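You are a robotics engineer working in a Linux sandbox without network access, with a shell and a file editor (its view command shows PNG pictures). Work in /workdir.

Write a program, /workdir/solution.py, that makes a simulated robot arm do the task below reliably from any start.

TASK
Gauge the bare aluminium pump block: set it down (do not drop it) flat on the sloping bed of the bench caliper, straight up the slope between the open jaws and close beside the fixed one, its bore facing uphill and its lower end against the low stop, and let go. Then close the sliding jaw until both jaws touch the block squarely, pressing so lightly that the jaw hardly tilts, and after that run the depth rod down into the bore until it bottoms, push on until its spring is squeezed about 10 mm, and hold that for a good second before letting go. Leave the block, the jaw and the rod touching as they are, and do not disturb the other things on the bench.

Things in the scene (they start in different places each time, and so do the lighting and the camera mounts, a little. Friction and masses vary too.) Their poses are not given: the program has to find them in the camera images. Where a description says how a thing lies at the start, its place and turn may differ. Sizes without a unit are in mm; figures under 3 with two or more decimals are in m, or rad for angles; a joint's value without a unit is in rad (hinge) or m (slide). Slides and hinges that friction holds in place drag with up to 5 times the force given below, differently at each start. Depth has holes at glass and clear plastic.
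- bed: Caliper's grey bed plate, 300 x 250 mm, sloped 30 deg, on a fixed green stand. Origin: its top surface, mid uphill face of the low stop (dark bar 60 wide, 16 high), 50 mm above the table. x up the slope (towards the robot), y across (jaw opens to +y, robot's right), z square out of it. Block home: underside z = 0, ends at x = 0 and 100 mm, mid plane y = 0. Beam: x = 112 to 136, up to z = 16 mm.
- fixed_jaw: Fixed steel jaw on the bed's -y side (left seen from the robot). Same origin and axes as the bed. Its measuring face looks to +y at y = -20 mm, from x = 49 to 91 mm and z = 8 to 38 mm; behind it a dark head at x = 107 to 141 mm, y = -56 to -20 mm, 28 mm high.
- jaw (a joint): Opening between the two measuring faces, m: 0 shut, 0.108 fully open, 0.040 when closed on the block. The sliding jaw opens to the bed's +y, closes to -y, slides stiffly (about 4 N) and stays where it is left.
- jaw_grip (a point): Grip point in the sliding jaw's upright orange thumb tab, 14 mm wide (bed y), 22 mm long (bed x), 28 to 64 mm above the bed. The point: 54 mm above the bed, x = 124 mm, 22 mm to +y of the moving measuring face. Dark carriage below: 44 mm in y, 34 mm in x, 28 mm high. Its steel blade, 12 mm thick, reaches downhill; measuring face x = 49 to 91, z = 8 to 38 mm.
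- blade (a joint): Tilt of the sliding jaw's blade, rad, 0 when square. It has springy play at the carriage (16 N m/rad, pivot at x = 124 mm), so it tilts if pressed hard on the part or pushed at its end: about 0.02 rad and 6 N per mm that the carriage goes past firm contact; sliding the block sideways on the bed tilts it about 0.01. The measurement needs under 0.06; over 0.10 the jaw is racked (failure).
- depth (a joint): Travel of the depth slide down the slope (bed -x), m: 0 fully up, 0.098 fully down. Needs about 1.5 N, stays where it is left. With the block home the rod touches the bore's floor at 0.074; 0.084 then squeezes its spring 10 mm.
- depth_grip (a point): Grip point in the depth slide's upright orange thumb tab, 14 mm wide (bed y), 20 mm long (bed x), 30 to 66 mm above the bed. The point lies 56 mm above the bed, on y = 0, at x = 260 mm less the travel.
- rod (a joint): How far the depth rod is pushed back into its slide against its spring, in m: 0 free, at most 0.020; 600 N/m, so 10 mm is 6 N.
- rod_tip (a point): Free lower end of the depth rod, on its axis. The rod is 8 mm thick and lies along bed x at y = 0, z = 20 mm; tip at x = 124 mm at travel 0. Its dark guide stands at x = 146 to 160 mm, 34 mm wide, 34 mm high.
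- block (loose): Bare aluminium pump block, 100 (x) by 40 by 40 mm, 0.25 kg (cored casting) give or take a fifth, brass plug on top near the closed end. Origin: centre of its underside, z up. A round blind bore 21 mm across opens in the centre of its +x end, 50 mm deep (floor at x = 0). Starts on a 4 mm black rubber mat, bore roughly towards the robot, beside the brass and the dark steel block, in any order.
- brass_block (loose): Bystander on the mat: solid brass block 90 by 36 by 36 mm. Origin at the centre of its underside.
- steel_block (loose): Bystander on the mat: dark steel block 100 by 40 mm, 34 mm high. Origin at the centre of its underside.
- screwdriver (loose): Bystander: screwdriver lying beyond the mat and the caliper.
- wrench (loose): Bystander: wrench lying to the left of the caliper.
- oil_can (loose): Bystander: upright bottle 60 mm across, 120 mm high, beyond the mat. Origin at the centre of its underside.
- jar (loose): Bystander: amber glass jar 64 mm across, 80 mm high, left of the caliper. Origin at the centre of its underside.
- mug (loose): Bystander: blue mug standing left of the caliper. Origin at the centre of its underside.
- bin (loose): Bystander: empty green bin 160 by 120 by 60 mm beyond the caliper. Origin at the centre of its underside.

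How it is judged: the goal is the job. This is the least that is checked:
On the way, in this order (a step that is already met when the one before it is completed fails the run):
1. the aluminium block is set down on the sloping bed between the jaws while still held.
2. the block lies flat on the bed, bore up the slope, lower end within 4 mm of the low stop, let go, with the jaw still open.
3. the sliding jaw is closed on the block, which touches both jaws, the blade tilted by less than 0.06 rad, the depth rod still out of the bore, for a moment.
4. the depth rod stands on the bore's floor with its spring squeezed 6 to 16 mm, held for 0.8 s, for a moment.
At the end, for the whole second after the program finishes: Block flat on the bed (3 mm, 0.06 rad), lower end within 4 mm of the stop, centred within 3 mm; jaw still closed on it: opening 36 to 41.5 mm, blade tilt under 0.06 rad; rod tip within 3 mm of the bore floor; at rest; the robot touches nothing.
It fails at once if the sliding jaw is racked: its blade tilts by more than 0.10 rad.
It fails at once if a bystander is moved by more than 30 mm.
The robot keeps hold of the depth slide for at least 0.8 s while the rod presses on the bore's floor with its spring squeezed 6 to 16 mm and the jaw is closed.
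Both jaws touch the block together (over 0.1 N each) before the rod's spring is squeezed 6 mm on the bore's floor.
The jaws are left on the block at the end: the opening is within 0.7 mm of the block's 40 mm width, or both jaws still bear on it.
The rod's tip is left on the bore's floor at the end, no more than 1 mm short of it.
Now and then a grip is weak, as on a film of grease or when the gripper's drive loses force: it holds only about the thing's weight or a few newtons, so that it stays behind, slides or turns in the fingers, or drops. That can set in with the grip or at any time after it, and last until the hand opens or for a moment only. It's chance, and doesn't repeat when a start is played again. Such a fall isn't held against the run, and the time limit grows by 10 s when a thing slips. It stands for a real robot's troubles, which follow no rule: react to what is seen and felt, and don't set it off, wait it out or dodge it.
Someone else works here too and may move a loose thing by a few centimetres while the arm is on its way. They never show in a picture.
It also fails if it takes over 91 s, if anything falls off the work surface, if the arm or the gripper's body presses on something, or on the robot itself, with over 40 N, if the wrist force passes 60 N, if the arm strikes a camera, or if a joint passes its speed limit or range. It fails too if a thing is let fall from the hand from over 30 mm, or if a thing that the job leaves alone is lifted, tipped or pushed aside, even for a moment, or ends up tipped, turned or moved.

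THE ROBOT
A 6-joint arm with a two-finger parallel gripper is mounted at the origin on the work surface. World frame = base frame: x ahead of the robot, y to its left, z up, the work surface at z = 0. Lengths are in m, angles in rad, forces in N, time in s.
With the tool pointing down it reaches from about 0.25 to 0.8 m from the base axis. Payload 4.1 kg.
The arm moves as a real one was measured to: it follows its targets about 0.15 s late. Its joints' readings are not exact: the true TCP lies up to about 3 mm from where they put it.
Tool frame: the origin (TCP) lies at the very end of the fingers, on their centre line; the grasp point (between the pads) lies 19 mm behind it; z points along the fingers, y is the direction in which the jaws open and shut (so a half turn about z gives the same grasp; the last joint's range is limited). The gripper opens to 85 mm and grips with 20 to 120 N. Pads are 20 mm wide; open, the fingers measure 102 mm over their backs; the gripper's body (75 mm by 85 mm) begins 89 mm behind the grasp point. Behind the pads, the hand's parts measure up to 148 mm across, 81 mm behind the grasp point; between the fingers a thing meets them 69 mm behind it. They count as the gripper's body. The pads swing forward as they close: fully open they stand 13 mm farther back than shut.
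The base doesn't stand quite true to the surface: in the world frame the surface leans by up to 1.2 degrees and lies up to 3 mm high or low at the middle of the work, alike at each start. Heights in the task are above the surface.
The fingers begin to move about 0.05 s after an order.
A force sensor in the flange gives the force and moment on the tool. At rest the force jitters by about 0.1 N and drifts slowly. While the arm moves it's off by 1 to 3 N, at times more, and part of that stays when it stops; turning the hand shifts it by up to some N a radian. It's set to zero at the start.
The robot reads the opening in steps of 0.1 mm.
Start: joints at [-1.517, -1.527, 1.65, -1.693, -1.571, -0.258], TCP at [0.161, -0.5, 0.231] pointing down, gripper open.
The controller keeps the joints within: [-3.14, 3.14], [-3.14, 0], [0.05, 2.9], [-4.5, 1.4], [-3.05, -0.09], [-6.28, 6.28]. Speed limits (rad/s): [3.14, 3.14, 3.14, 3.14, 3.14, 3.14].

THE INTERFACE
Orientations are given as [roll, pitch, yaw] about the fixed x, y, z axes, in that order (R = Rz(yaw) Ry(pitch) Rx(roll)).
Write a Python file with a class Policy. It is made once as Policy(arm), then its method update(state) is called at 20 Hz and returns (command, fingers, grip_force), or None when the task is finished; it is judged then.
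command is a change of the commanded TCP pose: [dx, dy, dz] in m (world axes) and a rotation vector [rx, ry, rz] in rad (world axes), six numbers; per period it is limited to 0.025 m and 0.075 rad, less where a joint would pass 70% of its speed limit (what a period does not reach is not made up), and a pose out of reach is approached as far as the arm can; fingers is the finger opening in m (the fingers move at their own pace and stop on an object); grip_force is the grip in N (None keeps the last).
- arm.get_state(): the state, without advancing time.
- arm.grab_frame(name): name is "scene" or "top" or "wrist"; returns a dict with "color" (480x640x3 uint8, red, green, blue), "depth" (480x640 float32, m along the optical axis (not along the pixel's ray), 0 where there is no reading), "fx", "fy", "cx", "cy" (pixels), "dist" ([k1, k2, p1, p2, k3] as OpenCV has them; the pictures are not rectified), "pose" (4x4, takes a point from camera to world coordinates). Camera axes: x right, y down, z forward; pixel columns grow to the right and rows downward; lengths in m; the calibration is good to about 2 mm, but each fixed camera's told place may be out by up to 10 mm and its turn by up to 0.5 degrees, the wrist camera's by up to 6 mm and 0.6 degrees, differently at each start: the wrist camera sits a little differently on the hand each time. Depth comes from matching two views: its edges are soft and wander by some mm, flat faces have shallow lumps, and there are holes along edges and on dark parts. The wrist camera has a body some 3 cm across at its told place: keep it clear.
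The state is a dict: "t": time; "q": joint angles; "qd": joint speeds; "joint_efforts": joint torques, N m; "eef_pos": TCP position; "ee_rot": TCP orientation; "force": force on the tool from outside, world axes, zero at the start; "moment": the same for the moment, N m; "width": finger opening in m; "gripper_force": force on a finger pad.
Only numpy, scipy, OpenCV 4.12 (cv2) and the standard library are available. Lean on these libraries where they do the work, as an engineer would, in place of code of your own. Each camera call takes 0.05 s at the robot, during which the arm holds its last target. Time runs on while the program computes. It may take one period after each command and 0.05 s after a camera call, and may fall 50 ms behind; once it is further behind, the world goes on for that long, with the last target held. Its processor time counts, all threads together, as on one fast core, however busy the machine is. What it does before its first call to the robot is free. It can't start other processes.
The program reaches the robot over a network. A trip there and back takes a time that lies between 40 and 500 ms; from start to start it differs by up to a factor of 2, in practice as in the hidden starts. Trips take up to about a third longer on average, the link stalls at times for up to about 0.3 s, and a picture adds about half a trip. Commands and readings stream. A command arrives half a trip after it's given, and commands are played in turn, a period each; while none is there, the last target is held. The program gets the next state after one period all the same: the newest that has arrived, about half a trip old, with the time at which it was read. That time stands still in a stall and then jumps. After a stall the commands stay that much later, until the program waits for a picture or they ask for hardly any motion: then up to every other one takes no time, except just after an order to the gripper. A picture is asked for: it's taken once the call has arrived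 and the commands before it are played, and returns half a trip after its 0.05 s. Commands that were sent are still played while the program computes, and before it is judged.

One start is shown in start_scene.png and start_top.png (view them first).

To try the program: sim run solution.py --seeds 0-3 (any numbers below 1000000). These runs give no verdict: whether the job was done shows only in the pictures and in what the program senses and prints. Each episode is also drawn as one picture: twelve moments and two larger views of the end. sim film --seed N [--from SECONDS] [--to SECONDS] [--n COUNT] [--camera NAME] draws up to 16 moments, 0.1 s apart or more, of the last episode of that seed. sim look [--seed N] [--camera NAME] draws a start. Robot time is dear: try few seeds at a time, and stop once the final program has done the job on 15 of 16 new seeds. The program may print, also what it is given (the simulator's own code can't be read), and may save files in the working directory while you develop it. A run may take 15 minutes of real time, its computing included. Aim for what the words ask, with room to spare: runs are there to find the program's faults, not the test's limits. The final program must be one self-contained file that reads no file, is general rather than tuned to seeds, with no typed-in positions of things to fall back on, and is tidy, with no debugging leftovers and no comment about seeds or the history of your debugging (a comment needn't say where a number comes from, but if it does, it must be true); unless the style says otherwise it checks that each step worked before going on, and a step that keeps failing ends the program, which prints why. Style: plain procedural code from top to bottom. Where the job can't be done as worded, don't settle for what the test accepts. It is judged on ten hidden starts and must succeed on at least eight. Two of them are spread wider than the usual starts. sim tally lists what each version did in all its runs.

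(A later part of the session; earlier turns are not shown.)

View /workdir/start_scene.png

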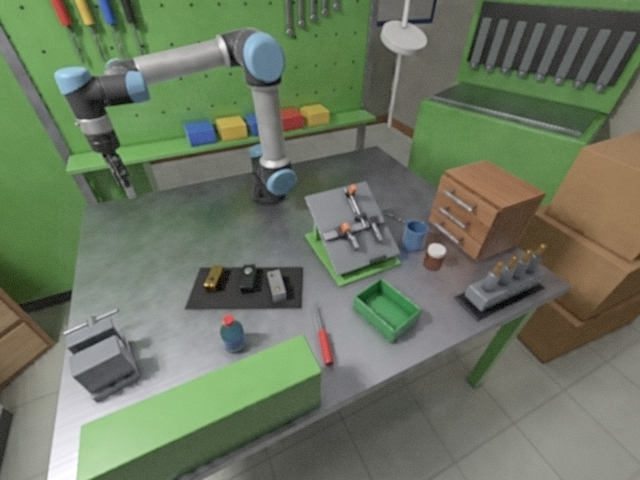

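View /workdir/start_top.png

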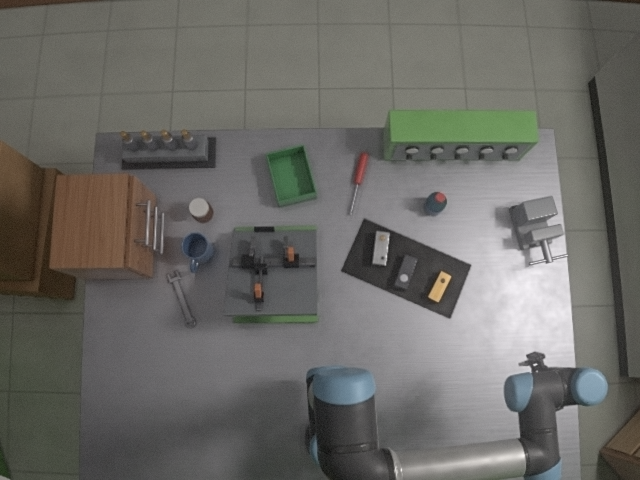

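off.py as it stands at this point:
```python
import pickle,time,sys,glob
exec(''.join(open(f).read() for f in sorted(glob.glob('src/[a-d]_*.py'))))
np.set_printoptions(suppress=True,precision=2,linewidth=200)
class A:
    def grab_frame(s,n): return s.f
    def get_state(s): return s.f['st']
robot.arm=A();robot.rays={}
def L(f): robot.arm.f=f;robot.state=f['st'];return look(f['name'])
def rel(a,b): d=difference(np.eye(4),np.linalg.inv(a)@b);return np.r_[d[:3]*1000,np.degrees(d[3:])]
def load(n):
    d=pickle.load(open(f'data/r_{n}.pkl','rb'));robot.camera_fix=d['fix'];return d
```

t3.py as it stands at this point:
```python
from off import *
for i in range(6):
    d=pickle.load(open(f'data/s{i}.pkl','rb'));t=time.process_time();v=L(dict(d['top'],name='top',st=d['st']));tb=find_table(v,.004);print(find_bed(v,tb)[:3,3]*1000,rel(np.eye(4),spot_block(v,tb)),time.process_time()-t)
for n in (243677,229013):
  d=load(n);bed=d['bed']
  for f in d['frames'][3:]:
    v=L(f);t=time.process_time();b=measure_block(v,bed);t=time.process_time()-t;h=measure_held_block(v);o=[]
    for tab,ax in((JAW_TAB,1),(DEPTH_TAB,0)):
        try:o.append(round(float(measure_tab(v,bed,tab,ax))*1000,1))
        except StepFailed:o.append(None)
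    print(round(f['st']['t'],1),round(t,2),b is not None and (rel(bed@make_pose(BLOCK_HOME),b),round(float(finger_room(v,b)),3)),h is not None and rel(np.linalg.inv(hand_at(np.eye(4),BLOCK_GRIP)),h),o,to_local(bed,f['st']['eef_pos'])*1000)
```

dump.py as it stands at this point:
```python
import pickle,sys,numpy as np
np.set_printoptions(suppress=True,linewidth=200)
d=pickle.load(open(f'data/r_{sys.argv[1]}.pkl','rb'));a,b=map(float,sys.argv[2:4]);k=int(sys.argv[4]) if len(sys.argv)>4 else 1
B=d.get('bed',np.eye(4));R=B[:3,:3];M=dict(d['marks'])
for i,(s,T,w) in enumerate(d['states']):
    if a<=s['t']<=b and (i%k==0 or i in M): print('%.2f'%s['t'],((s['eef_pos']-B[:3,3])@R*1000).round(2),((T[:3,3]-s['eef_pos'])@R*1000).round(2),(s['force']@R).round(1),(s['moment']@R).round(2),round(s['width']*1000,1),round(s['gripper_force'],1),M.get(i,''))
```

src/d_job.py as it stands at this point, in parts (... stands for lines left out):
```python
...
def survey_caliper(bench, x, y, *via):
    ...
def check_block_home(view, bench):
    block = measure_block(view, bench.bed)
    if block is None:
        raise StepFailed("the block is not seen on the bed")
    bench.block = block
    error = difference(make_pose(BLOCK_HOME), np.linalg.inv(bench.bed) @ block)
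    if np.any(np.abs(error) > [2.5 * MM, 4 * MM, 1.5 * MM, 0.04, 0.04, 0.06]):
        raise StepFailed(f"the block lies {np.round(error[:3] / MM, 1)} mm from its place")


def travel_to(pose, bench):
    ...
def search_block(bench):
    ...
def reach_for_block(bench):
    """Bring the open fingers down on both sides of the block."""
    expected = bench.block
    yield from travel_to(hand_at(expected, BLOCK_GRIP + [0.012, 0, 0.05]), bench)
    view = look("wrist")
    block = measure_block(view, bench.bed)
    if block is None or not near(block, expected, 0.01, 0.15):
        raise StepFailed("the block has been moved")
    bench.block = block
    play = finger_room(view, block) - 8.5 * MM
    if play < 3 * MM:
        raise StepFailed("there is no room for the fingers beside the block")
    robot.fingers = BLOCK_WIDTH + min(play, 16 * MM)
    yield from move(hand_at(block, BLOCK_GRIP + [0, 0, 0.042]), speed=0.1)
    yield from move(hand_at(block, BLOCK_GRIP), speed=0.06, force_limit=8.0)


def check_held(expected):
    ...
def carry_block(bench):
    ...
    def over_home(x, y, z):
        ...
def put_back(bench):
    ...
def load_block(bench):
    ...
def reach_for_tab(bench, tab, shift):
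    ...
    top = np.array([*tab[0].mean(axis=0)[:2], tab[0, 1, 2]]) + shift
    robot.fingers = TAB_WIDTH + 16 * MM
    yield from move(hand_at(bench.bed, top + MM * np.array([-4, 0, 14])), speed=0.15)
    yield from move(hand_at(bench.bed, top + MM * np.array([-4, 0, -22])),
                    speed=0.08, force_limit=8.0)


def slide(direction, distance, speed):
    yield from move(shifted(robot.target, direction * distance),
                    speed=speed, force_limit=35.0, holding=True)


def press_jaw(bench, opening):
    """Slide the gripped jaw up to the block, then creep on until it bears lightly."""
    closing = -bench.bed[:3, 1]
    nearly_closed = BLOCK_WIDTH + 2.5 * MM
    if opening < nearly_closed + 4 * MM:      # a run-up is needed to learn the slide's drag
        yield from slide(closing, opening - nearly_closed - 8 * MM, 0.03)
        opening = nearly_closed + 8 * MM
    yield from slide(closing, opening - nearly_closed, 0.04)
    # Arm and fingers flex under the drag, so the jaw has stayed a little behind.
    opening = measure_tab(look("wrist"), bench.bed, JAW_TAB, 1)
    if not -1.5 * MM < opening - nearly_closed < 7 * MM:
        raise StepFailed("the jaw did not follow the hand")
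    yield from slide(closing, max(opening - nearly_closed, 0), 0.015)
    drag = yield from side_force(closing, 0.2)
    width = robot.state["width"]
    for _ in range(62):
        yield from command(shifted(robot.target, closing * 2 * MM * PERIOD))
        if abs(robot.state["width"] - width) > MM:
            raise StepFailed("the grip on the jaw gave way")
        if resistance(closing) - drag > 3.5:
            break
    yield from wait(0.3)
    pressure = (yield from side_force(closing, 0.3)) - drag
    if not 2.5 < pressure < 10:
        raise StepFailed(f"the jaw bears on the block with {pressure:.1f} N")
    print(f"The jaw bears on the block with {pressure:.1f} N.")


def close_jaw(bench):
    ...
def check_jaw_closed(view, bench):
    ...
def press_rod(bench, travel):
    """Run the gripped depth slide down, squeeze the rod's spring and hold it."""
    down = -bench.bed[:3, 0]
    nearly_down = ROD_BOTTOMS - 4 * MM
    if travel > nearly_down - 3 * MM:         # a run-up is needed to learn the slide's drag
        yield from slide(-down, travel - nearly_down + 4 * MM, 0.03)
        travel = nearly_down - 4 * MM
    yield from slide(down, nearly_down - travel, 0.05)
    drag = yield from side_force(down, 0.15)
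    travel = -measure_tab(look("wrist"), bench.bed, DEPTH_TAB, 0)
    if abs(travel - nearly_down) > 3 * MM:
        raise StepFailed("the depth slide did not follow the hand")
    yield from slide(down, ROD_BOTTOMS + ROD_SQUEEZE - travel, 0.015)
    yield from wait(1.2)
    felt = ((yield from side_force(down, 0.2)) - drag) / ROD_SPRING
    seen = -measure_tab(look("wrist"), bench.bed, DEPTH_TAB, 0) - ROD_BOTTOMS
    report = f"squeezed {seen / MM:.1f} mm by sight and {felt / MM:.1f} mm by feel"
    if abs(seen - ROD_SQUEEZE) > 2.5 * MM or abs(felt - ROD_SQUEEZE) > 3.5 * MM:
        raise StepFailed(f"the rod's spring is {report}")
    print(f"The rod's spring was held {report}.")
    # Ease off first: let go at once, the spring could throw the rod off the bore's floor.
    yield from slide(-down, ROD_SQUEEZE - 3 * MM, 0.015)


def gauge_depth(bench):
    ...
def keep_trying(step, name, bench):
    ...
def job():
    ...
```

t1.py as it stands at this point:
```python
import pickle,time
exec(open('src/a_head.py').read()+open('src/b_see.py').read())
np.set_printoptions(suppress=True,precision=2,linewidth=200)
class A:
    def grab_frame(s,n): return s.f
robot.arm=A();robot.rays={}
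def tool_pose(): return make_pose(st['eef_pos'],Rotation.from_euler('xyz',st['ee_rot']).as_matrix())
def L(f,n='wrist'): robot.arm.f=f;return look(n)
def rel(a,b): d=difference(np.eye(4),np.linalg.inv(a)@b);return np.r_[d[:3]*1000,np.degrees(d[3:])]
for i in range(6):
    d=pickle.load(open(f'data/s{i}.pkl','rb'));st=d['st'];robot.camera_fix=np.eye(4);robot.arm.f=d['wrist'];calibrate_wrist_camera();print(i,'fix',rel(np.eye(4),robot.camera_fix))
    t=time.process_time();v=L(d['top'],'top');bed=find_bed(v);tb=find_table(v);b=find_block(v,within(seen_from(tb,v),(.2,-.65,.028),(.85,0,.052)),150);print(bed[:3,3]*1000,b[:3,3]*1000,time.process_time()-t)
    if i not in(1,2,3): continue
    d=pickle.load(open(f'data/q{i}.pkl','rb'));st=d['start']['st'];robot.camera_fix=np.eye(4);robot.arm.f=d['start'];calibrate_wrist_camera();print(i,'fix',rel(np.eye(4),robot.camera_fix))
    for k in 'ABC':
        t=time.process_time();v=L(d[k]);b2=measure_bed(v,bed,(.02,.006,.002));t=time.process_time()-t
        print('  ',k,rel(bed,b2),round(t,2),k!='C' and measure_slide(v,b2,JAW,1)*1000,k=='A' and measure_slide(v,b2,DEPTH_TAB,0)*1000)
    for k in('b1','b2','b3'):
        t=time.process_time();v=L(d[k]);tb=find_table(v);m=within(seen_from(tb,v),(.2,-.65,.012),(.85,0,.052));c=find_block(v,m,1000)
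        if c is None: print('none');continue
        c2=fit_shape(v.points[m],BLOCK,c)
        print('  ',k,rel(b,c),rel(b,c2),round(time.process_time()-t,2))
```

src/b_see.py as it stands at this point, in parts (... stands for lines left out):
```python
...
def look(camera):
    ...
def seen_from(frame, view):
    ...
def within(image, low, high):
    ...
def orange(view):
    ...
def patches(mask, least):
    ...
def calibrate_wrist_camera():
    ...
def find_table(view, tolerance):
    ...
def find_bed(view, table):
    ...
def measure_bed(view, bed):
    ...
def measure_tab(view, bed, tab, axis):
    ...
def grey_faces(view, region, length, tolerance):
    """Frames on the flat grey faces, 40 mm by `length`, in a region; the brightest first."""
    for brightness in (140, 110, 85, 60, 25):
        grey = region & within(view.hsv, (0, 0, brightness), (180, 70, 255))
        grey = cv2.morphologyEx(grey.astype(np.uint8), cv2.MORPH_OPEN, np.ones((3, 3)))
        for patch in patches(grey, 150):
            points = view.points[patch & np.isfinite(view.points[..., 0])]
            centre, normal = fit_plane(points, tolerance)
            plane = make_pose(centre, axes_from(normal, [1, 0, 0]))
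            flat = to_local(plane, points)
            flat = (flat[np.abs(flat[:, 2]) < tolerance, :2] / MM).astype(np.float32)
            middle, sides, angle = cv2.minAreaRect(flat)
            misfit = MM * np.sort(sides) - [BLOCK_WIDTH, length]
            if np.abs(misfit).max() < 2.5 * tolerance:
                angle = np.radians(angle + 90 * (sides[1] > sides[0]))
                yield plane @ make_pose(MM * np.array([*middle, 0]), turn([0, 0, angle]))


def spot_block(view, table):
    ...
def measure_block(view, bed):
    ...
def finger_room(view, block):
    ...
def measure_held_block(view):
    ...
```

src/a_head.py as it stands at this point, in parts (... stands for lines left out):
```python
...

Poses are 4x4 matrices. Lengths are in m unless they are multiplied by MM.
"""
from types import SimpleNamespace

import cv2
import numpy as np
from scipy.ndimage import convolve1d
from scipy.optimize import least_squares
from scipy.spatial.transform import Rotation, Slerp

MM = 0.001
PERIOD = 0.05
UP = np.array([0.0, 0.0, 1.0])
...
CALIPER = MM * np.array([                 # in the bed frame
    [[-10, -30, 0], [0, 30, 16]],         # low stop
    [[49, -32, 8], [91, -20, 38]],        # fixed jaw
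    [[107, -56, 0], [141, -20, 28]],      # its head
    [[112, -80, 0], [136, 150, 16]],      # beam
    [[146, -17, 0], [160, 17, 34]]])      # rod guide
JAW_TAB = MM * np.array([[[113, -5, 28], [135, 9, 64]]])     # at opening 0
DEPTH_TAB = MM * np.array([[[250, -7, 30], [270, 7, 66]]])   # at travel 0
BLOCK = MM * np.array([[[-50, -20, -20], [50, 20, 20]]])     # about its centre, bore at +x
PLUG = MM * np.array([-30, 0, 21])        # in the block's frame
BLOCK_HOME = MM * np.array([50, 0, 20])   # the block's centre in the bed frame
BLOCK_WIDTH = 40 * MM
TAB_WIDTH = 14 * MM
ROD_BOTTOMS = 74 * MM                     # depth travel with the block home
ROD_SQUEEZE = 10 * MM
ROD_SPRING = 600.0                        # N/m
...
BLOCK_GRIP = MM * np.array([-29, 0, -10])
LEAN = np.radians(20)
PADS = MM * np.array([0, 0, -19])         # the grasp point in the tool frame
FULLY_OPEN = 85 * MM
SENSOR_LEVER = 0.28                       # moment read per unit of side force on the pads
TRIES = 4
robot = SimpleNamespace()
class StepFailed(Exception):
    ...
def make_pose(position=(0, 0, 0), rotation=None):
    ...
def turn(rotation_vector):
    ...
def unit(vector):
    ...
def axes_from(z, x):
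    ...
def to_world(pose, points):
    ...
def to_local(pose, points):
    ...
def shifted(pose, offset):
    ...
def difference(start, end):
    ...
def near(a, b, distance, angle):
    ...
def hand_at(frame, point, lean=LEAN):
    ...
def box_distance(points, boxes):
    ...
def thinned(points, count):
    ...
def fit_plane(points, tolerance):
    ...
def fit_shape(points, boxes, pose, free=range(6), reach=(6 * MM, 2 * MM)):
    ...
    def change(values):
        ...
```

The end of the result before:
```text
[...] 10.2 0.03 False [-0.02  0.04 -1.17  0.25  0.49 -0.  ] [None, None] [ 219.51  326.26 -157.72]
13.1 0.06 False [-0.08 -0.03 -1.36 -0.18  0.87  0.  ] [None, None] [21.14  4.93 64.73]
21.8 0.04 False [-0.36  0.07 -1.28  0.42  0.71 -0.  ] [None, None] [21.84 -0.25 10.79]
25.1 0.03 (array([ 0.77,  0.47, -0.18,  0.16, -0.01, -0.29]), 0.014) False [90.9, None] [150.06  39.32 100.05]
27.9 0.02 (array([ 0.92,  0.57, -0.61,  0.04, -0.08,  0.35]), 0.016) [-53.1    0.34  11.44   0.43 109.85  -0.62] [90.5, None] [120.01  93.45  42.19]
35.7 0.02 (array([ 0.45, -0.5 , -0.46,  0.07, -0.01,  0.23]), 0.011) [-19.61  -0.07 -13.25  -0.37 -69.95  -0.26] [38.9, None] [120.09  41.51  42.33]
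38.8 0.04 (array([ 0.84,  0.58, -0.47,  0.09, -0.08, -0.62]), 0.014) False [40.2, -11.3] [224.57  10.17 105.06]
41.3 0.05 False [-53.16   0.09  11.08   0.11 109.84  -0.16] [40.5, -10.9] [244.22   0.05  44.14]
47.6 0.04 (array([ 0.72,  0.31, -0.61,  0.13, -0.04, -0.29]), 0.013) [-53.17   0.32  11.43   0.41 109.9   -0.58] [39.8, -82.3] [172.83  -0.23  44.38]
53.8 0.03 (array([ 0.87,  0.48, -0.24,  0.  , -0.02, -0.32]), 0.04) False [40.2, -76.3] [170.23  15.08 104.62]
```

```bash
cd /workdir; python3 - <<'E'
s=open('src/d_job.py').read()
s=s.replace("[0.012, 0, 0.05]","[0.03, 0, 0.05]")
s=s.replace('measure_tab(look("wrist"), bench.bed, JAW_TAB, 1)','look_at_tab(bench, JAW_TAB, 1)').replace('measure_tab(look("wrist"), bench.bed, DEPTH_TAB, 0)','look_at_tab(bench, DEPTH_TAB, 0)')
s=s.replace('''def slide(direction''','''def look_at_tab(bench, tab, axis):
    """A gripped tab's shift, taken from the bed in the same picture since the arm flexes."""
    view = look("wrist")
    return measure_tab(view, measure_bed(view, bench.bed), tab, axis)


def slide(direction''')
open('src/d_job.py','w').write(s)
E
cat > t3.py <<'E'
from off import *
for n in (243677,229013):
  d=load(n)
  for f in d['frames'][10:]:
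    v=L(f);t=time.process_time();bed=measure_bed(v,d['bed']);t=time.process_time()-t;b=measure_block(v,bed);o=[]
    for tab,ax in((JAW_TAB,1),(DEPTH_TAB,0)):
        try:o.append(round(float(measure_tab(v,bed,tab,ax))*1000,1))
        except StepFailed:o.append(None)
    print(round(f['st']['t'],1),round(t,2),rel(d['bed'],bed),b is not None and rel(bed@make_pose(BLOCK_HOME),b),o)
E
OMP_NUM_THREADS=1 python3 t3.py; cat src/[a-z]_*.py > dev.py; sim run dev.py --seeds 3-6
```

```text
24.8 0.11 [ 0.32  0.84 -0.43  0.02 -0.05 -0.22] [ 0.09  1.04  0.23 -0.08  0.03 -0.15] [92.6, None]
27.5 0.1 [ 0.74 -0.16 -0.96  0.02 -0.02 -0.04] [ 0.36  0.99  0.13  0.18 -0.03  0.12] [92.5, None]
35.3 0.11 [ 0.69 -0.74 -0.36  0.   -0.04 -0.08] [ 0.15 -0.37  0.16  0.1   0.05 -0.11] [40.4, None]
38.4 0.11 [-0.04  0.17  0.07  0.01  0.01 -0.13] [ 0.21  0.35  0.1   0.02 -0.07 -0.47] [40.7, -9.9]
40.8 0.13 [ 0.08 -0.78  0.25  0.01 -0.01  0.03] False [40.6, -10.2]
47.2 0.12 [-0.05 -0.63  0.31  0.   -0.    0.02] [ 0.94 -0.18  0.15  0.09  0.    1.33] [40.2, -83.5]
53.1 0.11 [ 0.03  0.26 -0.08  0.02 -0.01 -0.09] [ 0.26  1.07  0.23 -0.06  0.   -0.56] [40.5, -77.5]
25.1 0.11 [-0.19  0.39 -0.   -0.   -0.   -0.07] [ 0.96  0.15 -0.18  0.16 -0.01 -0.22] [90.7, None]
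27.9 0.12 [-0.35 -0.12 -0.45 -0.01 -0.05 -0.08] [ 1.3   0.41 -0.24  0.19 -0.02  0.43] [90.9, None]
35.7 0.12 [-0.3  -0.89 -0.33 -0.04 -0.03 -0.01] [ 0.8   0.31 -0.16  0.19 -0.04  0.2 ] [39.7, None]
38.8 0.11 [ 0.24  0.28 -0.27 -0.01 -0.02 -0.05] [ 1.03  0.29 -0.23  0.07  0.03 -0.64] [40.1, -11.7]
41.3 0.09 [ 0.42 -0.37 -0.75 -0.   -0.02  0.1 ] False [40.6, -11.7]
47.6 0.11 [-0.33 -0.27 -0.44 -0.02 -0.02 -0.04] [ 1.33  0.81 -0.2   0.25  0.02 -0.27] [40.1, -82.1]
53.8 0.09 [-0.01 -0.21 -0.07  0.01 -0.03  0.04] [ 1.04  0.7  -0.19  0.13  0.02 -0.36] [40.4, -76.2]
seed 3: ran (52.72 s, 0.22 s of it while the program computed)
  peaks (forces smoothed over 0.04 s; joint_speed as a share of its limit): {'wrist_N': 15.33, 'joint_speed': 0.46}
  printed:
    7.2 room 0.04 [ 631.1 -183.2   24.8]
    11.5 held [ 0.5  0.  -0.5  0.1  0.1 -0. ]
    14.1 held [-0.  -0.  -0.8 -0.2  0.   0. ]
    21.8 held [ 0.1 -0.  -0.4 -0.  -0.2 -0. ]
    24.8 home [ 0.6 -1.7  0.1  0.1  0.1  0.6]
    25.4 tab 1 104.1
    31.0 tab 1 43.4
    The jaw bears on the block with 5.7 N.
    37.9 tab 1 39.3
    38.6 tab 0 -3.1
    43.9 tab 0 -69.8
    47.2 tab 0 -83.4
    The rod's spring was held squeezed 9.4 mm by sight and 9.7 mm by feel.
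    51.0 tab 0 -77.5
    51.0 home [ 1.  -0.8  0.1  0.1 -0.1  0.1]
    51.0 tab 1 39.8
    Done: the block is home, the jaw at 39.8 mm, the rod on the bore's floor.
    data/r_257313.pkl
seed 4: ran (51.29 s, 0.23 s of it while the program computed)
  peaks (forces smoothed over 0.04 s; joint_speed as a share of its limit): {'wrist_N': 17.97, 'joint_speed': 0.35}
  printed:
    7.2 room 0.04 [ 525.7 -283.9   22.5]
    11.2 held [ 0.5 -0.  -0.4 -0.2 -0.1 -0. ]
    14.0 held [ 0.6  0.  -0.7  0.2  0.1 -0. ]
    20.9 held [ 0.5 -0.  -0.6 -0.   0.1  0. ]
    23.8 home [ 0.4  0.3  0.1 -0.  -0.  -0.5]
    24.4 tab 1 96.8
    29.6 tab 1 43.4
    The jaw bears on the block with 5.4 N.
    36.3 tab 1 39.6
    36.9 tab 0 -1.0
    42.6 tab 0 -69.8
    45.8 tab 0 -83.2
    The rod's spring was held squeezed 9.2 mm by sight and 9.8 mm by feel.
    49.7 tab 0 -77.7
    49.7 home [ 1.2 -0.4  0.2  0.1 -0.   0.9]
    49.7 tab 1 40.2
    Done: the block is home, the jaw at 40.2 mm, the rod on the bore's floor.
    data/r_232388.pkl
seed 5: ran (51.89 s, 0.42 s of it while the program computed)
  peaks (forces smoothed over 0.04 s; joint_speed as a share of its limit): {'wrist_N': 19.97, 'joint_speed': 0.33}
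  printed:
    7.7 room 0.04 [ 535.  -196.2   25.5]
    12.0 held [ 0.2  0.  -0.6  0.2  0.1 -0. ]
    14.8 held [-0.   0.  -1.2  0.2  0.1 -0. ]
    22.4 held [-0.  -0.  -0.8 -0.1  0.3  0. ]
    25.4 home [ 0.8 -0.2  0.1  0.1  0.1 -0.4]
    26.1 tab 1 87.1
    31.2 tab 1 46.1
    The jaw bears on the block with 5.8 N.
    37.5 tab 1 39.4
    38.2 tab 0 -9.7
    43.3 tab 0 -70.9
    46.5 tab 0 -83.1
    The rod's spring was held squeezed 9.1 mm by sight and 9.5 mm by feel.
    50.2 tab 0 -76.5
    50.2 home [ 0.1 -0.3  0.1  0.1 -0.   0.3]
    50.2 tab 1 39.8
    Done: the block is home, the jaw at 39.8 mm, the rod on the bore's floor.
    data/r_242962.pkl
seed 6: ran (52.08 s, 0.18 s of it while the program computed)
  peaks (forces smoothed over 0.04 s; joint_speed as a share of its limit): {'wrist_N': 18.78, 'joint_speed': 0.35}
  printed:
    7.4 room 0.04 [ 452.5 -283.2   22.9]
    11.6 held [ 0.3 -0.  -0.5 -0.2 -0.1 -0. ]
    14.8 held [ 0.  -0.1 -0.6 -0.4  0.1  0. ]
    22.1 held [ 0.  -0.  -0.5 -0.3  0.1  0. ]
    25.1 home [ 0.8 -0.2  0.1  0.2 -0.  -0.9]
    25.7 tab 1 83.0
    30.6 tab 1 44.4
    The jaw bears on the block with 5.6 N.
    37.3 tab 1 39.8
    38.0 tab 0 -1.1
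    43.3 tab 0 -70.6
    46.5 tab 0 -83.2
    The rod's spring was held squeezed 9.2 mm by sight and 9.5 mm by feel.
    50.5 tab 0 -76.9
    50.5 home [ 1.  -0.1  0.1  0.1 -0.   1. ]
    50.5 tab 1 40.0
    Done: the block is home, the jaw at 40.0 mm, the rod on the bore's floor.
    data/r_268018.pkl
seed 3 drawn, picture: /workdir/pics/film_17_3.png
seed 4 drawn, picture: /workdir/pics/film_17_4.png
seed 5 drawn, picture: /workdir/pics/film_17_5.png
seed 6 drawn, picture: /workdir/pics/film_17_6.png
4 run
```

```bash
cd /workdir; python3 - <<'E'
s=open('src/b_see.py').read()
s=s.replace('''                yield plane @ make_pose(MM * np.array([*middle, 0]), turn([0, 0, angle]))
''','''                face = plane @ make_pose(MM * np.array([*middle, 0]), turn([0, 0, angle]))
                outline = view.points[patch & ~binary_erosion(binary_fill_holes(patch))]
                half = np.array([length, BLOCK_WIDTH, 1]) / 2
                yield fit_shape(outline, np.array([[-half, half]]), face, (0, 1, 5), [3 * tolerance])
''')
open('src/b_see.py','w').write(s)
s=open('src/a_head.py').read().replace("import convolve1d","import binary_erosion, binary_fill_holes, convolve1d")
open('src/a_head.py','w').write(s)
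s=open('src/d_job.py').read().replace("[2.5 * MM, 4 * MM, 1.5","[3 * MM, 4 * MM, 1.5")
open('src/d_job.py','w').write(s)
E
sed -i 's/(243677,229013)/(243677,257313,268018)/' t3.py; OMP_NUM_THREADS=1 python3 t3.py && cat src/[a-z]_*.py > dev.py && sim run dev.py --seeds 7-14 | grep -v ' tab \|drawn'
```

View /workdir/pics/film_17_6.png

```text
24.8 0.1 [ 0.32  0.84 -0.43  0.02 -0.05 -0.22] [ 0.45  1.32  0.23 -0.08  0.03 -0.2 ] [92.6, None]
27.5 0.08 [ 0.74 -0.16 -0.96  0.02 -0.02 -0.04] [-0.05  1.44  0.13  0.18 -0.03 -0.29] [92.5, None]
35.3 0.09 [ 0.69 -0.74 -0.36  0.   -0.04 -0.08] [-0.07  0.36  0.16  0.1   0.05 -0.5 ] [40.4, None]
38.4 0.09 [-0.04  0.17  0.07  0.01  0.01 -0.13] [ 0.55  0.17  0.1   0.02 -0.07 -0.62] [40.7, -9.9]
40.8 0.1 [ 0.08 -0.78  0.25  0.01 -0.01  0.03] False [40.6, -10.2]
47.2 0.1 [-0.05 -0.63  0.31  0.   -0.    0.02] [ 0.72  0.56  0.15  0.09  0.   -0.19] [40.2, -83.5]
53.1 0.09 [ 0.03  0.26 -0.08  0.02 -0.01 -0.09] [ 0.26  0.39  0.23 -0.06  0.    0.17] [40.5, -77.5]
25.4 0.11 [ 0.39  0.57 -0.03 -0.01 -0.03 -0.05] [-0.14 -1.28  0.11  0.12  0.03  1.1 ] [104.1, None]
31.0 0.1 [ 0.35 -0.08  0.04 -0.02 -0.04  0.06] [-0.4  -0.79  0.12  0.16 -0.02  0.27] [43.4, None]
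37.9 0.09 [ 0.07  0.33 -0.17 -0.02 -0.01 -0.01] [ 0.46 -1.03  0.09  0.08  0.08  0.44] [39.2, -3.2]
38.6 0.08 [ 0.03 -0.3  -0.19 -0.   -0.02  0.11] [ 0.43 -1.06  0.07  0.    0.05  0.81] [39.5, -3.1]
43.9 0.09 [-0.34 -0.3   0.   -0.01  0.01  0.06] False [39.8, -69.7]
47.2 0.09 [-0.45 -0.53  0.01 -0.01 -0.02  0.08] [ 0.83  0.05  0.13  0.01 -0.03 -0.5 ] [39.9, -83.3]
51.0 0.09 [-0.02 -0.09  0.02 -0.03  0.    0.  ] [ 3.13 -1.19  0.11  0.14 -0.08  1.2 ] [39.9, -77.5]
25.7 0.11 [ 0.11  0.29 -0.08 -0.01 -0.04  0.03] [ 0.8  -0.17  0.17  0.09  0.08 -0.79] [83.0, None]
30.6 0.11 [ 0.23 -0.52  0.13 -0.01 -0.03  0.03] [-0.17  0.21  0.12  0.1   0.02 -0.46] [44.5, None]
37.3 0.1 [ 0.21 -0.11 -0.2  -0.01 -0.01  0.22] [-0.    0.11  0.13  0.15 -0.02  0.57] [39.9, -1.3]
38.0 0.09 [ 0.2  -0.14 -0.24 -0.02 -0.03  0.22] [0.4  0.35 0.12 0.01 0.04 0.68] [39.8, -1.1]
43.3 0.1 [-0.02  0.12 -0.11  0.   -0.03  0.04] False [39.8, -70.6]
46.5 0.1 [-0.07  0.04 -0.01 -0.05 -0.02  0.06] [ 0.78  0.16  0.12  0.14 -0.    0.06] [39.5, -83.1]
50.5 0.09 [ 0.03 -0.   -0.04 -0.   -0.02  0.  ] [ 0.69 -0.27  0.15 -0.    0.04  1.2 ] [40.0, -76.9]
seed 7: ran (53.87 s, 0.16 s of it while the program computed)
  peaks (forces smoothed over 0.04 s; joint_speed as a share of its limit): {'wrist_N': 21.45, 'joint_speed': 0.54}
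  printed:
    7.2 s, loading the block: the block has been moved.
    9.5 room 0.0398 [449.3 -43.3  24.7]
    13.8 held [-0.5  0.  -0.8  0.   0.  -0. ]
    16.3 held [-0.7  0.1 -1.2  0.3  0.  -0. ]
    23.5 held [-0.8  0.  -0.8  0.1 -0.1  0. ]
    26.5 home [ 0.2  1.5  0.1  0.1  0.1 -0. ]
    The jaw bears on the block with 6.3 N.
    The rod's spring was held squeezed 9.5 mm by sight and 9.5 mm by feel.
    52.2 home [ 0.3 -0.7  0.   0.1 -0.   1.1]
    Done: the block is home, the jaw at 39.9 mm, the rod on the bore's floor.
    data/r_227258.pkl
seed 8: ran (51.52 s, 0.27 s of it while the program computed)
  peaks (forces smoothed over 0.04 s; joint_speed as a share of its limit): {'wrist_N': 19.41, 'joint_speed': 0.3}
  printed:
    7.3 room 0.04 [ 527.3 -301.3   24.1]
    11.4 held [ 1.3  0.  -1.   0.2  0.  -0. ]
    14.4 held [ 1.3 -0.  -1.4 -0.1  0.   0. ]
    22.2 held [ 1.3 -0.  -0.9 -0.1 -0.1 -0. ]
    25.1 home [ 0.6  0.7 -0.   0.1 -0.  -1. ]
    The jaw bears on the block with 5.2 N.
    The rod's spring was held squeezed 9.8 mm by sight and 9.8 mm by feel.
    49.9 home [ 0.3  0.7 -0.  -0.   0.  -0.9]
    Done: the block is home, the jaw at 39.8 mm, the rod on the bore's floor.
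    data/r_262319.pkl
seed 9: ran (52.39 s, 0.19 s of it while the program computed)
  peaks (forces smoothed over 0.04 s; joint_speed as a share of its limit): {'wrist_N': 31.19, 'joint_speed': 0.39}
  printed:
    7.9 room 0.04 [ 409.6 -256.9   22.5]
    data/r_244819.pkl
    11.8 held [ 1.3 -0.  -0.7 -0.3  0.   0. ]
    15.1 held [ 0.8  0.  -1.   0.2  0.  -0. ]
    22.6 held [ 0.8  0.  -0.8  0.2  0.1 -0. ]
    25.5 home [-0.1 -0.4  0.3  0.1  0.   0.7]
    The jaw bears on the block with 5.2 N.
    The rod's spring was held squeezed 9.4 mm by sight and 10.8 mm by feel.
    50.8 home [ 0.6 -0.   0.2  0.2 -0.1  0.5]
    Done: the block is home, the jaw at 40.0 mm, the rod on the bore's floor.
    data/r_244819.pkl
seed 10: ran (53.1 s, 0.27 s of it while the program computed)
  peaks (forces smoothed over 0.04 s; joint_speed as a share of its limit): {'wrist_N': 19.15, 'joint_speed': 0.47}
  printed:
    7.6 room 0.04 [ 453.8 -141.3   22.4]
    11.9 held [ 0.7  0.  -0.6  0.1 -0.1  0. ]
    14.7 held [ 0.6 -0.  -1.2 -0.2  0.2  0. ]
    22.3 held [ 0.2 -0.  -0.9 -0.2  0.3  0. ]
    25.3 home [ 0.7 -0.1  0.   0.2  0.1 -0.1]
    The jaw bears on the block with 5.8 N.
    The rod's spring was held squeezed 9.7 mm by sight and 10.2 mm by feel.
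    51.4 home [-0.  -1.   0.   0.1 -0.   1.7]
    Done: the block is home, the jaw at 39.5 mm, the rod on the bore's floor.
    data/r_269071.pkl
seed 11: ran (53.6 s, 0.42 s of it while the program computed)
  peaks (forces smoothed over 0.04 s; joint_speed as a share of its limit): {'wrist_N': 22.25, 'joint_speed': 0.27}
  printed:
    7.8 room 0.0323 [ 412.9 -437.8   21.6]
    11.9 held [ 0.2 -0.  -0.7 -0.1  0.1  0. ]
    15.4 held [ 0.1  0.1 -0.9  0.4 -0.   0. ]
    22.9 held [ 0.3 -0.  -0.6 -0.1 -0.2 -0. ]
    25.9 home [-0.1  0.1  0.   0.1 -0.   0. ]
    The jaw bears on the block with 6.3 N.
    The rod's spring was held squeezed 9.7 mm by sight and 10.2 mm by feel.
    51.9 home [ 0.4  0.4  0.   0.1 -0.   0.3]
    Done: the block is home, the jaw at 40.3 mm, the rod on the bore's floor.
    data/r_236649.pkl
seed 12: ran (68.22 s, 0.32 s of it while the program computed)
  peaks (forces smoothed over 0.04 s; joint_speed as a share of its limit): {'wrist_N': 26.59, 'joint_speed': 0.5}
  printed:
    7.1 room 0.04 [452.9 -86.9  23.9]
    11.2 held [ 0.4  0.  -0.7  0.   0.1 -0. ]
    13.7 held [ 0.4  0.  -1.   0.2 -0.   0. ]
    21.3 held [ 0.3  0.1 -0.7  0.5  0.1 -0. ]
    24.2 s, loading the block: the block lies [4.7 1.6 0.1] mm from its place.
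    26.6 room 0.04 [511.  254.8  95.5]
    31.0 held [ 0.7  0.  -0.9  0.2 -0.1  0. ]
    37.8 held [ 0.4 -0.  -0.8 -0.  -0.1 -0. ]
    40.8 home [-0.2  0.3  0.1  0.1 -0.1  1.4]
    The jaw bears on the block with 5.8 N.
    The rod's spring was held squeezed 9.4 mm by sight and 9.6 mm by feel.
    66.6 home [ 0.3  2.1  0.1 -0.1 -0.  -2.2]
    Done: the block is home, the jaw at 39.9 mm, the rod on the bore's floor.
    data/r_248426.pkl
seed 13: ran (69.5 s, 0.23 s of it while the program computed)
  peaks (forces smoothed over 0.04 s; joint_speed as a share of its limit): {'wrist_N': 20.23, 'joint_speed': 0.33}
  printed:
    7.6 room 0.04 [ 475.8 -369.7   21.4]
    11.6 held [ 2.1  0.  -0.9  0.2  0.  -0. ]
    15.0 held [ 2.2 -0.  -1.3 -0.1 -0.1 -0. ]
    22.6 held [ 1.8 -0.  -0.8 -0.1 -0.2 -0. ]
    25.5 home [ 0.2 -0.2  0.1 -0.  -0.  -0.7]
    The jaw bears on the block with 5.5 N.
    46.1 s, gauging the depth: the depth slide did not follow the hand.
    53.4 s, gauging the depth: the depth slide did not follow the hand.
    60.6 s, gauging the depth: the depth slide did not follow the hand.
    68.1 s, gauging the depth: the depth slide did not follow the hand.
    Stopped: gauging the depth failed 4 times.
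    data/r_266891.pkl
seed 14: ran (52.23 s, 0.23 s of it while the program computed)
  peaks (forces smoothed over 0.04 s; joint_speed as a share of its limit): {'wrist_N': 17.66, 'joint_speed': 0.5}
  printed:
    7.2 room 0.0346 [ 575.2 -191.3   24.5]
    11.4 held [ 1.5 -0.  -0.8 -0.2  0.   0. ]
    14.1 held [ 1.  -0.  -1.3 -0.1  0.2  0. ]
    21.5 held [ 1.   0.  -0.9  0.1  0.2 -0. ]
    24.5 home [-0.2  0.7  0.   0.   0.   0.1]
    The jaw bears on the block with 5.7 N.
    The rod's spring was held squeezed 9.5 mm by sight and 10.3 mm by feel.
    50.5 home [-0.   1.6 -0.   0.1 -0.1 -2. ]
    Done: the block is home, the jaw at 39.7 mm, the rod on the bore's floor.
    data/r_262556.pkl
8 run
```

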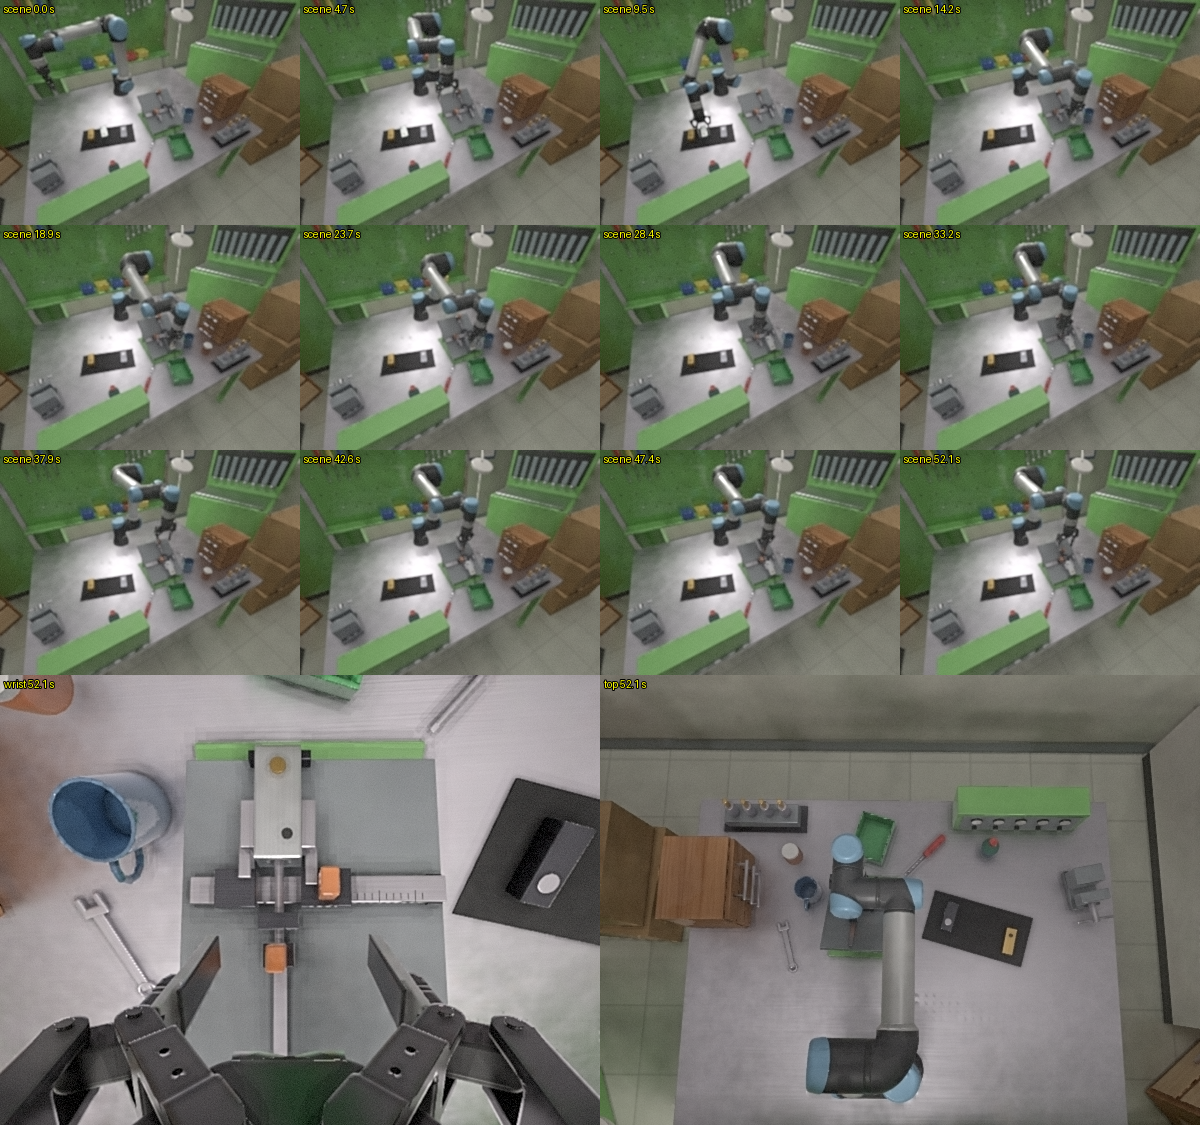

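```bash
cd /workdir; python3 dump.py 244819 9.6 11.6 | cut -c1-150; cat > t4.py <<'E'
from off import *
I=[]
d=load(266891)
for f in d['frames']:
    if 39<f['st']['t']<54:
        v=L(f);bed=measure_bed(v,d['bed']);print(f['st']['t'],rel(d['bed'],bed),measure_tab(v,bed,DEPTH_TAB,0),to_local(bed,f['st']['eef_pos'])*1000)
        if 45<f['st']['t']<47:
            im=f['color'][...,::-1].copy();I.append(im.copy());im[orange(v)]=(0,255,0);I.append(im)
            h=np.nan_to_num(seen_from(bed,v)[...,2]);I.append(cv2.applyColorMap(np.clip(h/.08*255,0,255).astype('u1'),cv2.COLORMAP_TURBO))
d=load(227258)
for f in d['frames'][3:]:
    if f['st']['t']<10:
        v=L(f);b=measure_block(v,d['bed']);print(f['st']['t'],b is not None and rel(np.eye(4),b))
        if f['st']['t']<8:I.append(f['color'][...,::-1])
cv2.imwrite('pics/a.png',np.vstack([np.hstack(I[:3]),np.hstack(I[3:6])]))
E
python3 t4.py
```

View /workdir/pics/a.png

```text
9.62 [ 231.77  476.3  -154.24] [ -8.11  -0.03 -14.23] [ 1.8 -3.3 -0.2] [-0.05 -0.6   0.  ] 55.9 0.0 
9.68 [ 230.04  476.3  -157.28] [ -7.37  -0.03 -12.93] [ 1.7 -3.  -0.5] [-0.06 -0.61  0.01] 55.9 0.0 
9.73 [ 228.55  476.31 -159.88] [ -6.38  -0.04 -11.19] [ 1.7 -3.   0.4] [-0.05 -0.6   0.  ] 55.9 0.0 
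9.78 [ 227.07  476.29 -162.47] [-5.02 -0.02 -8.82] [ 1.9 -2.6  0.2] [-0.05 -0.61  0.01] 55.9 0.0 
9.82 [ 225.89  476.3  -164.57] [-3.84 -0.03 -6.72] [ 1.4 -3.1  0.2] [-0.06 -0.62 -0.  ] 55.9 0.0 
9.88 [ 224.6   476.28 -166.83] [-2.56 -0.   -4.46] [ 1.1 -2.3 -0.1] [-0.06 -0.62 -0.  ] 55.9 0.0 
9.92 [ 223.74  476.3  -168.33] [-1.7  -0.02 -2.96] [ 1.2 -2.8 -0.2] [-0.06 -0.62 -0.  ] 55.9 0.0 
9.97 [ 222.93  476.23 -169.84] [-0.88  0.04 -1.46] [ 1.  -3.2 -0.5] [-0.06 -0.63 -0.  ] 55.9 0.0 
10.03 [ 222.53  476.23 -170.54] [-0.48  0.05 -0.75] [ 0.9 -3.2 -0.8] [-0.05 -0.61 -0.  ] 55.9 0.0 
10.07 [ 222.29  476.24 -170.92] [-0.25  0.04 -0.37] [ 1.4 -3.1 -0.4] [-0.05 -0.6   0.  ] 55.9 0.0 
10.12 [ 222.18  476.26 -171.11] [-0.13  0.01 -0.18] [ 1.4 -3.1 -0.4] [-0.05 -0.61  0.01] 55.9 0.0 
10.18 [ 222.12  476.27 -171.22] [-0.08  0.01 -0.07] [ 1.5 -3.1 -0.4] [-0.05 -0.61  0.  ] 55.9 0.0 
10.22 [ 222.08  476.27 -171.25] [-0.03  0.01 -0.04] [ 1.5 -3.  -0.3] [-0.05 -0.61 -0.  ] 55.9 0.0 
10.28 [ 222.06  476.28 -171.26] [-0.02 -0.01 -0.03] [ 1.6 -3.  -0.3] [-0.06 -0.6   0.  ] 54.5 0.0 
10.32 [ 222.05  476.27 -171.27] [-0.01  0.   -0.02] [ 1.3 -3.1 -0.3] [-0.05 -0.6  -0.  ] 52.9 0.0 
10.38 [ 222.06  476.28 -171.29] [-0.01 -0.01 -0.  ] [ 1.3 -3.  -0.2] [-0.04 -0.6   0.01] 51.0 0.0 
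10.43 [ 222.06  476.3  -171.28] [-0.01 -0.03 -0.01] [ 1.3 -3.1 -0.4] [-0.06 -0.6  -0.  ] 49.0 0.0 
10.48 [ 222.06  476.29 -171.29] [-0.01 -0.02  0.  ] [ 1.3 -3.  -0.2] [-0.05 -0.6  -0.  ] 46.8 0.0 
10.53 [ 222.06  476.29 -171.3 ] [-0.01 -0.01  0.01] [ 1.2 -2.9 -0.4] [-0.04 -0.61  0.  ] 45.2 0.0 
10.57 [ 222.06  476.3  -171.28] [-0.01 -0.03 -0.01] [ 1.3 -3.2 -0.3] [-0.06 -0.6   0.01] 43.4 0.0 
10.62 [ 222.05  476.28 -171.3 ] [-0.   -0.    0.01] [ 1.1 -3.1 -0.3] [-0.05 -0.6   0.  ] 42.1 0.0 
10.66 [ 222.06  476.31 -171.28] [-0.01 -0.03 -0.01] [ 1.8 -1.9 -0.3] [ 0.11 -0.67 -0.2 ] 40.6 0.4 
10.72 [ 222.22  476.56 -171.05] [-0.17 -0.29 -0.24] [ 29.8 -12.2  15.2] [-1.98 -2.57  2.24] 38.3 43.7 
10.78 [ 222.36  476.59 -170.9 ] [-0.31 -0.32 -0.39] [ 40.5 -16.8  20.2] [-2.79 -3.31  3.16] 36.9 74.7 
10.82 [ 222.34  476.7  -170.72] [-0.29 -0.43 -0.58] [20.9 -9.1 10.9] [-1.29 -1.83  1.35] 36.8 78.3 
10.88 [ 222.33  476.69 -170.72] [-0.28 -0.42 -0.57] [21.6 -9.3 11. ] [-1.34 -1.84  1.4 ] 36.8 78.4 
10.93 [ 222.34  476.71 -170.71] [-0.3  -0.44 -0.58] [21.6 -9.2 11. ] [-1.33 -1.83  1.41] 36.8 78.4 
10.98 [ 222.33  476.69 -170.73] [-0.28 -0.41 -0.56] [21.1 -9.  10.9] [-1.34 -1.83  1.41] 36.8 78.4 
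11.03 [ 222.33  476.69 -170.72] [-0.28 -0.41 -0.57] [21.4 -9.4 11.2] [-1.33 -1.83  1.4 ] 36.8 78.4 
11.08 [ 222.34  476.71 -170.72] [-0.13 -0.43 -0.28] [21.4 -9.4 11.2] [-1.34 -1.84  1.41] 36.8 78.4 
11.12 [ 222.33  476.7  -170.71] [ 0.54 -0.43  0.87] [21.4 -9.1 11. ] [-1.34 -1.84  1.4 ] 36.8 78.4 
11.18 [ 222.33  476.7  -170.72] [ 1.78 -0.43  3.05] [21.6 -9.2 11.2] [-1.34 -1.84  1.41] 36.8 78.4 
11.22 [ 222.34  476.7  -170.71] [ 3.19 -0.44  5.5 ] [20.2 -9.  10.4] [-1.25 -1.78  1.31] 36.8 78.3 
11.28 [ 222.4   476.63 -170.7 ] [ 4.12 -0.38  7.22] [12.7 -5.9  5.8] [-0.66 -1.4   0.63] 36.7 78.7 
11.32 [ 222.58  476.48 -170.52] [ 4.35 -0.23  7.76] [-0.4 -3.1 -2.9] [-0.09 -0.83  0.04] 36.5 80.3 
11.38 [ 223.08  476.14 -169.85] [3.93 0.11 7.24] [-0.4 -2.6 -2.9] [-0.08 -0.81  0.04] 36.5 80.3 
11.43 [ 224.1   476.12 -168.06] [2.91 0.14 5.45] [ 0.1 -3.2 -2.9] [-0.06 -0.79  0.02] 36.5 80.3 
11.48 [ 225.05  476.15 -166.31] [1.96 0.1  3.7 ] [ 0.3 -2.4 -2.2] [-0.05 -0.76  0.01] 36.5 80.3 
11.53 [ 225.84  476.2  -164.86] [1.17 0.06 2.25] [-0.2 -2.8 -2.3] [-0.06 -0.76  0.  ] 36.5 80.3 
11.57 [ 226.29  476.21 -164.01] [0.72 0.05 1.4 ] [ 0.1 -2.5 -2.5] [-0.05 -0.76  0.01] 36.5 80.3 
39.225 [-0.28  0.74  0.07 -0.03 -0.   -0.06] -0.011320320103910302 [215.03   9.88 104.79]
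44.3667 [-0.1  -0.12  0.02 -0.02 -0.01 -0.03] -0.07625619530677796 [186.06   0.25  44.08]
46.9917 [-0.36  0.77  0.09 -0.02  0.   -0.1 ] -0.07007096793648473 [214.87  10.08 104.95]
51.6 [-0.12  0.01 -0.04 -0.01 -0.01 -0.05] -0.0763348138332367 [185.95   0.11  44.43]
3.7833 [ 451.12  -40.87   26.49    0.43    0.44 -172.61]
5.9833 [ 450.84  -38.86   24.45    0.24   -0.01 -173.63]
7.1583 [ 449.47  -45.82   24.68    0.19   -0.26 -164.14]
8.3333 [ 451.06  -38.82   24.46    0.15    0.06 -174.23]
9.5 [ 449.34  -43.27   24.66    0.29   -0.16 -171.52]
```

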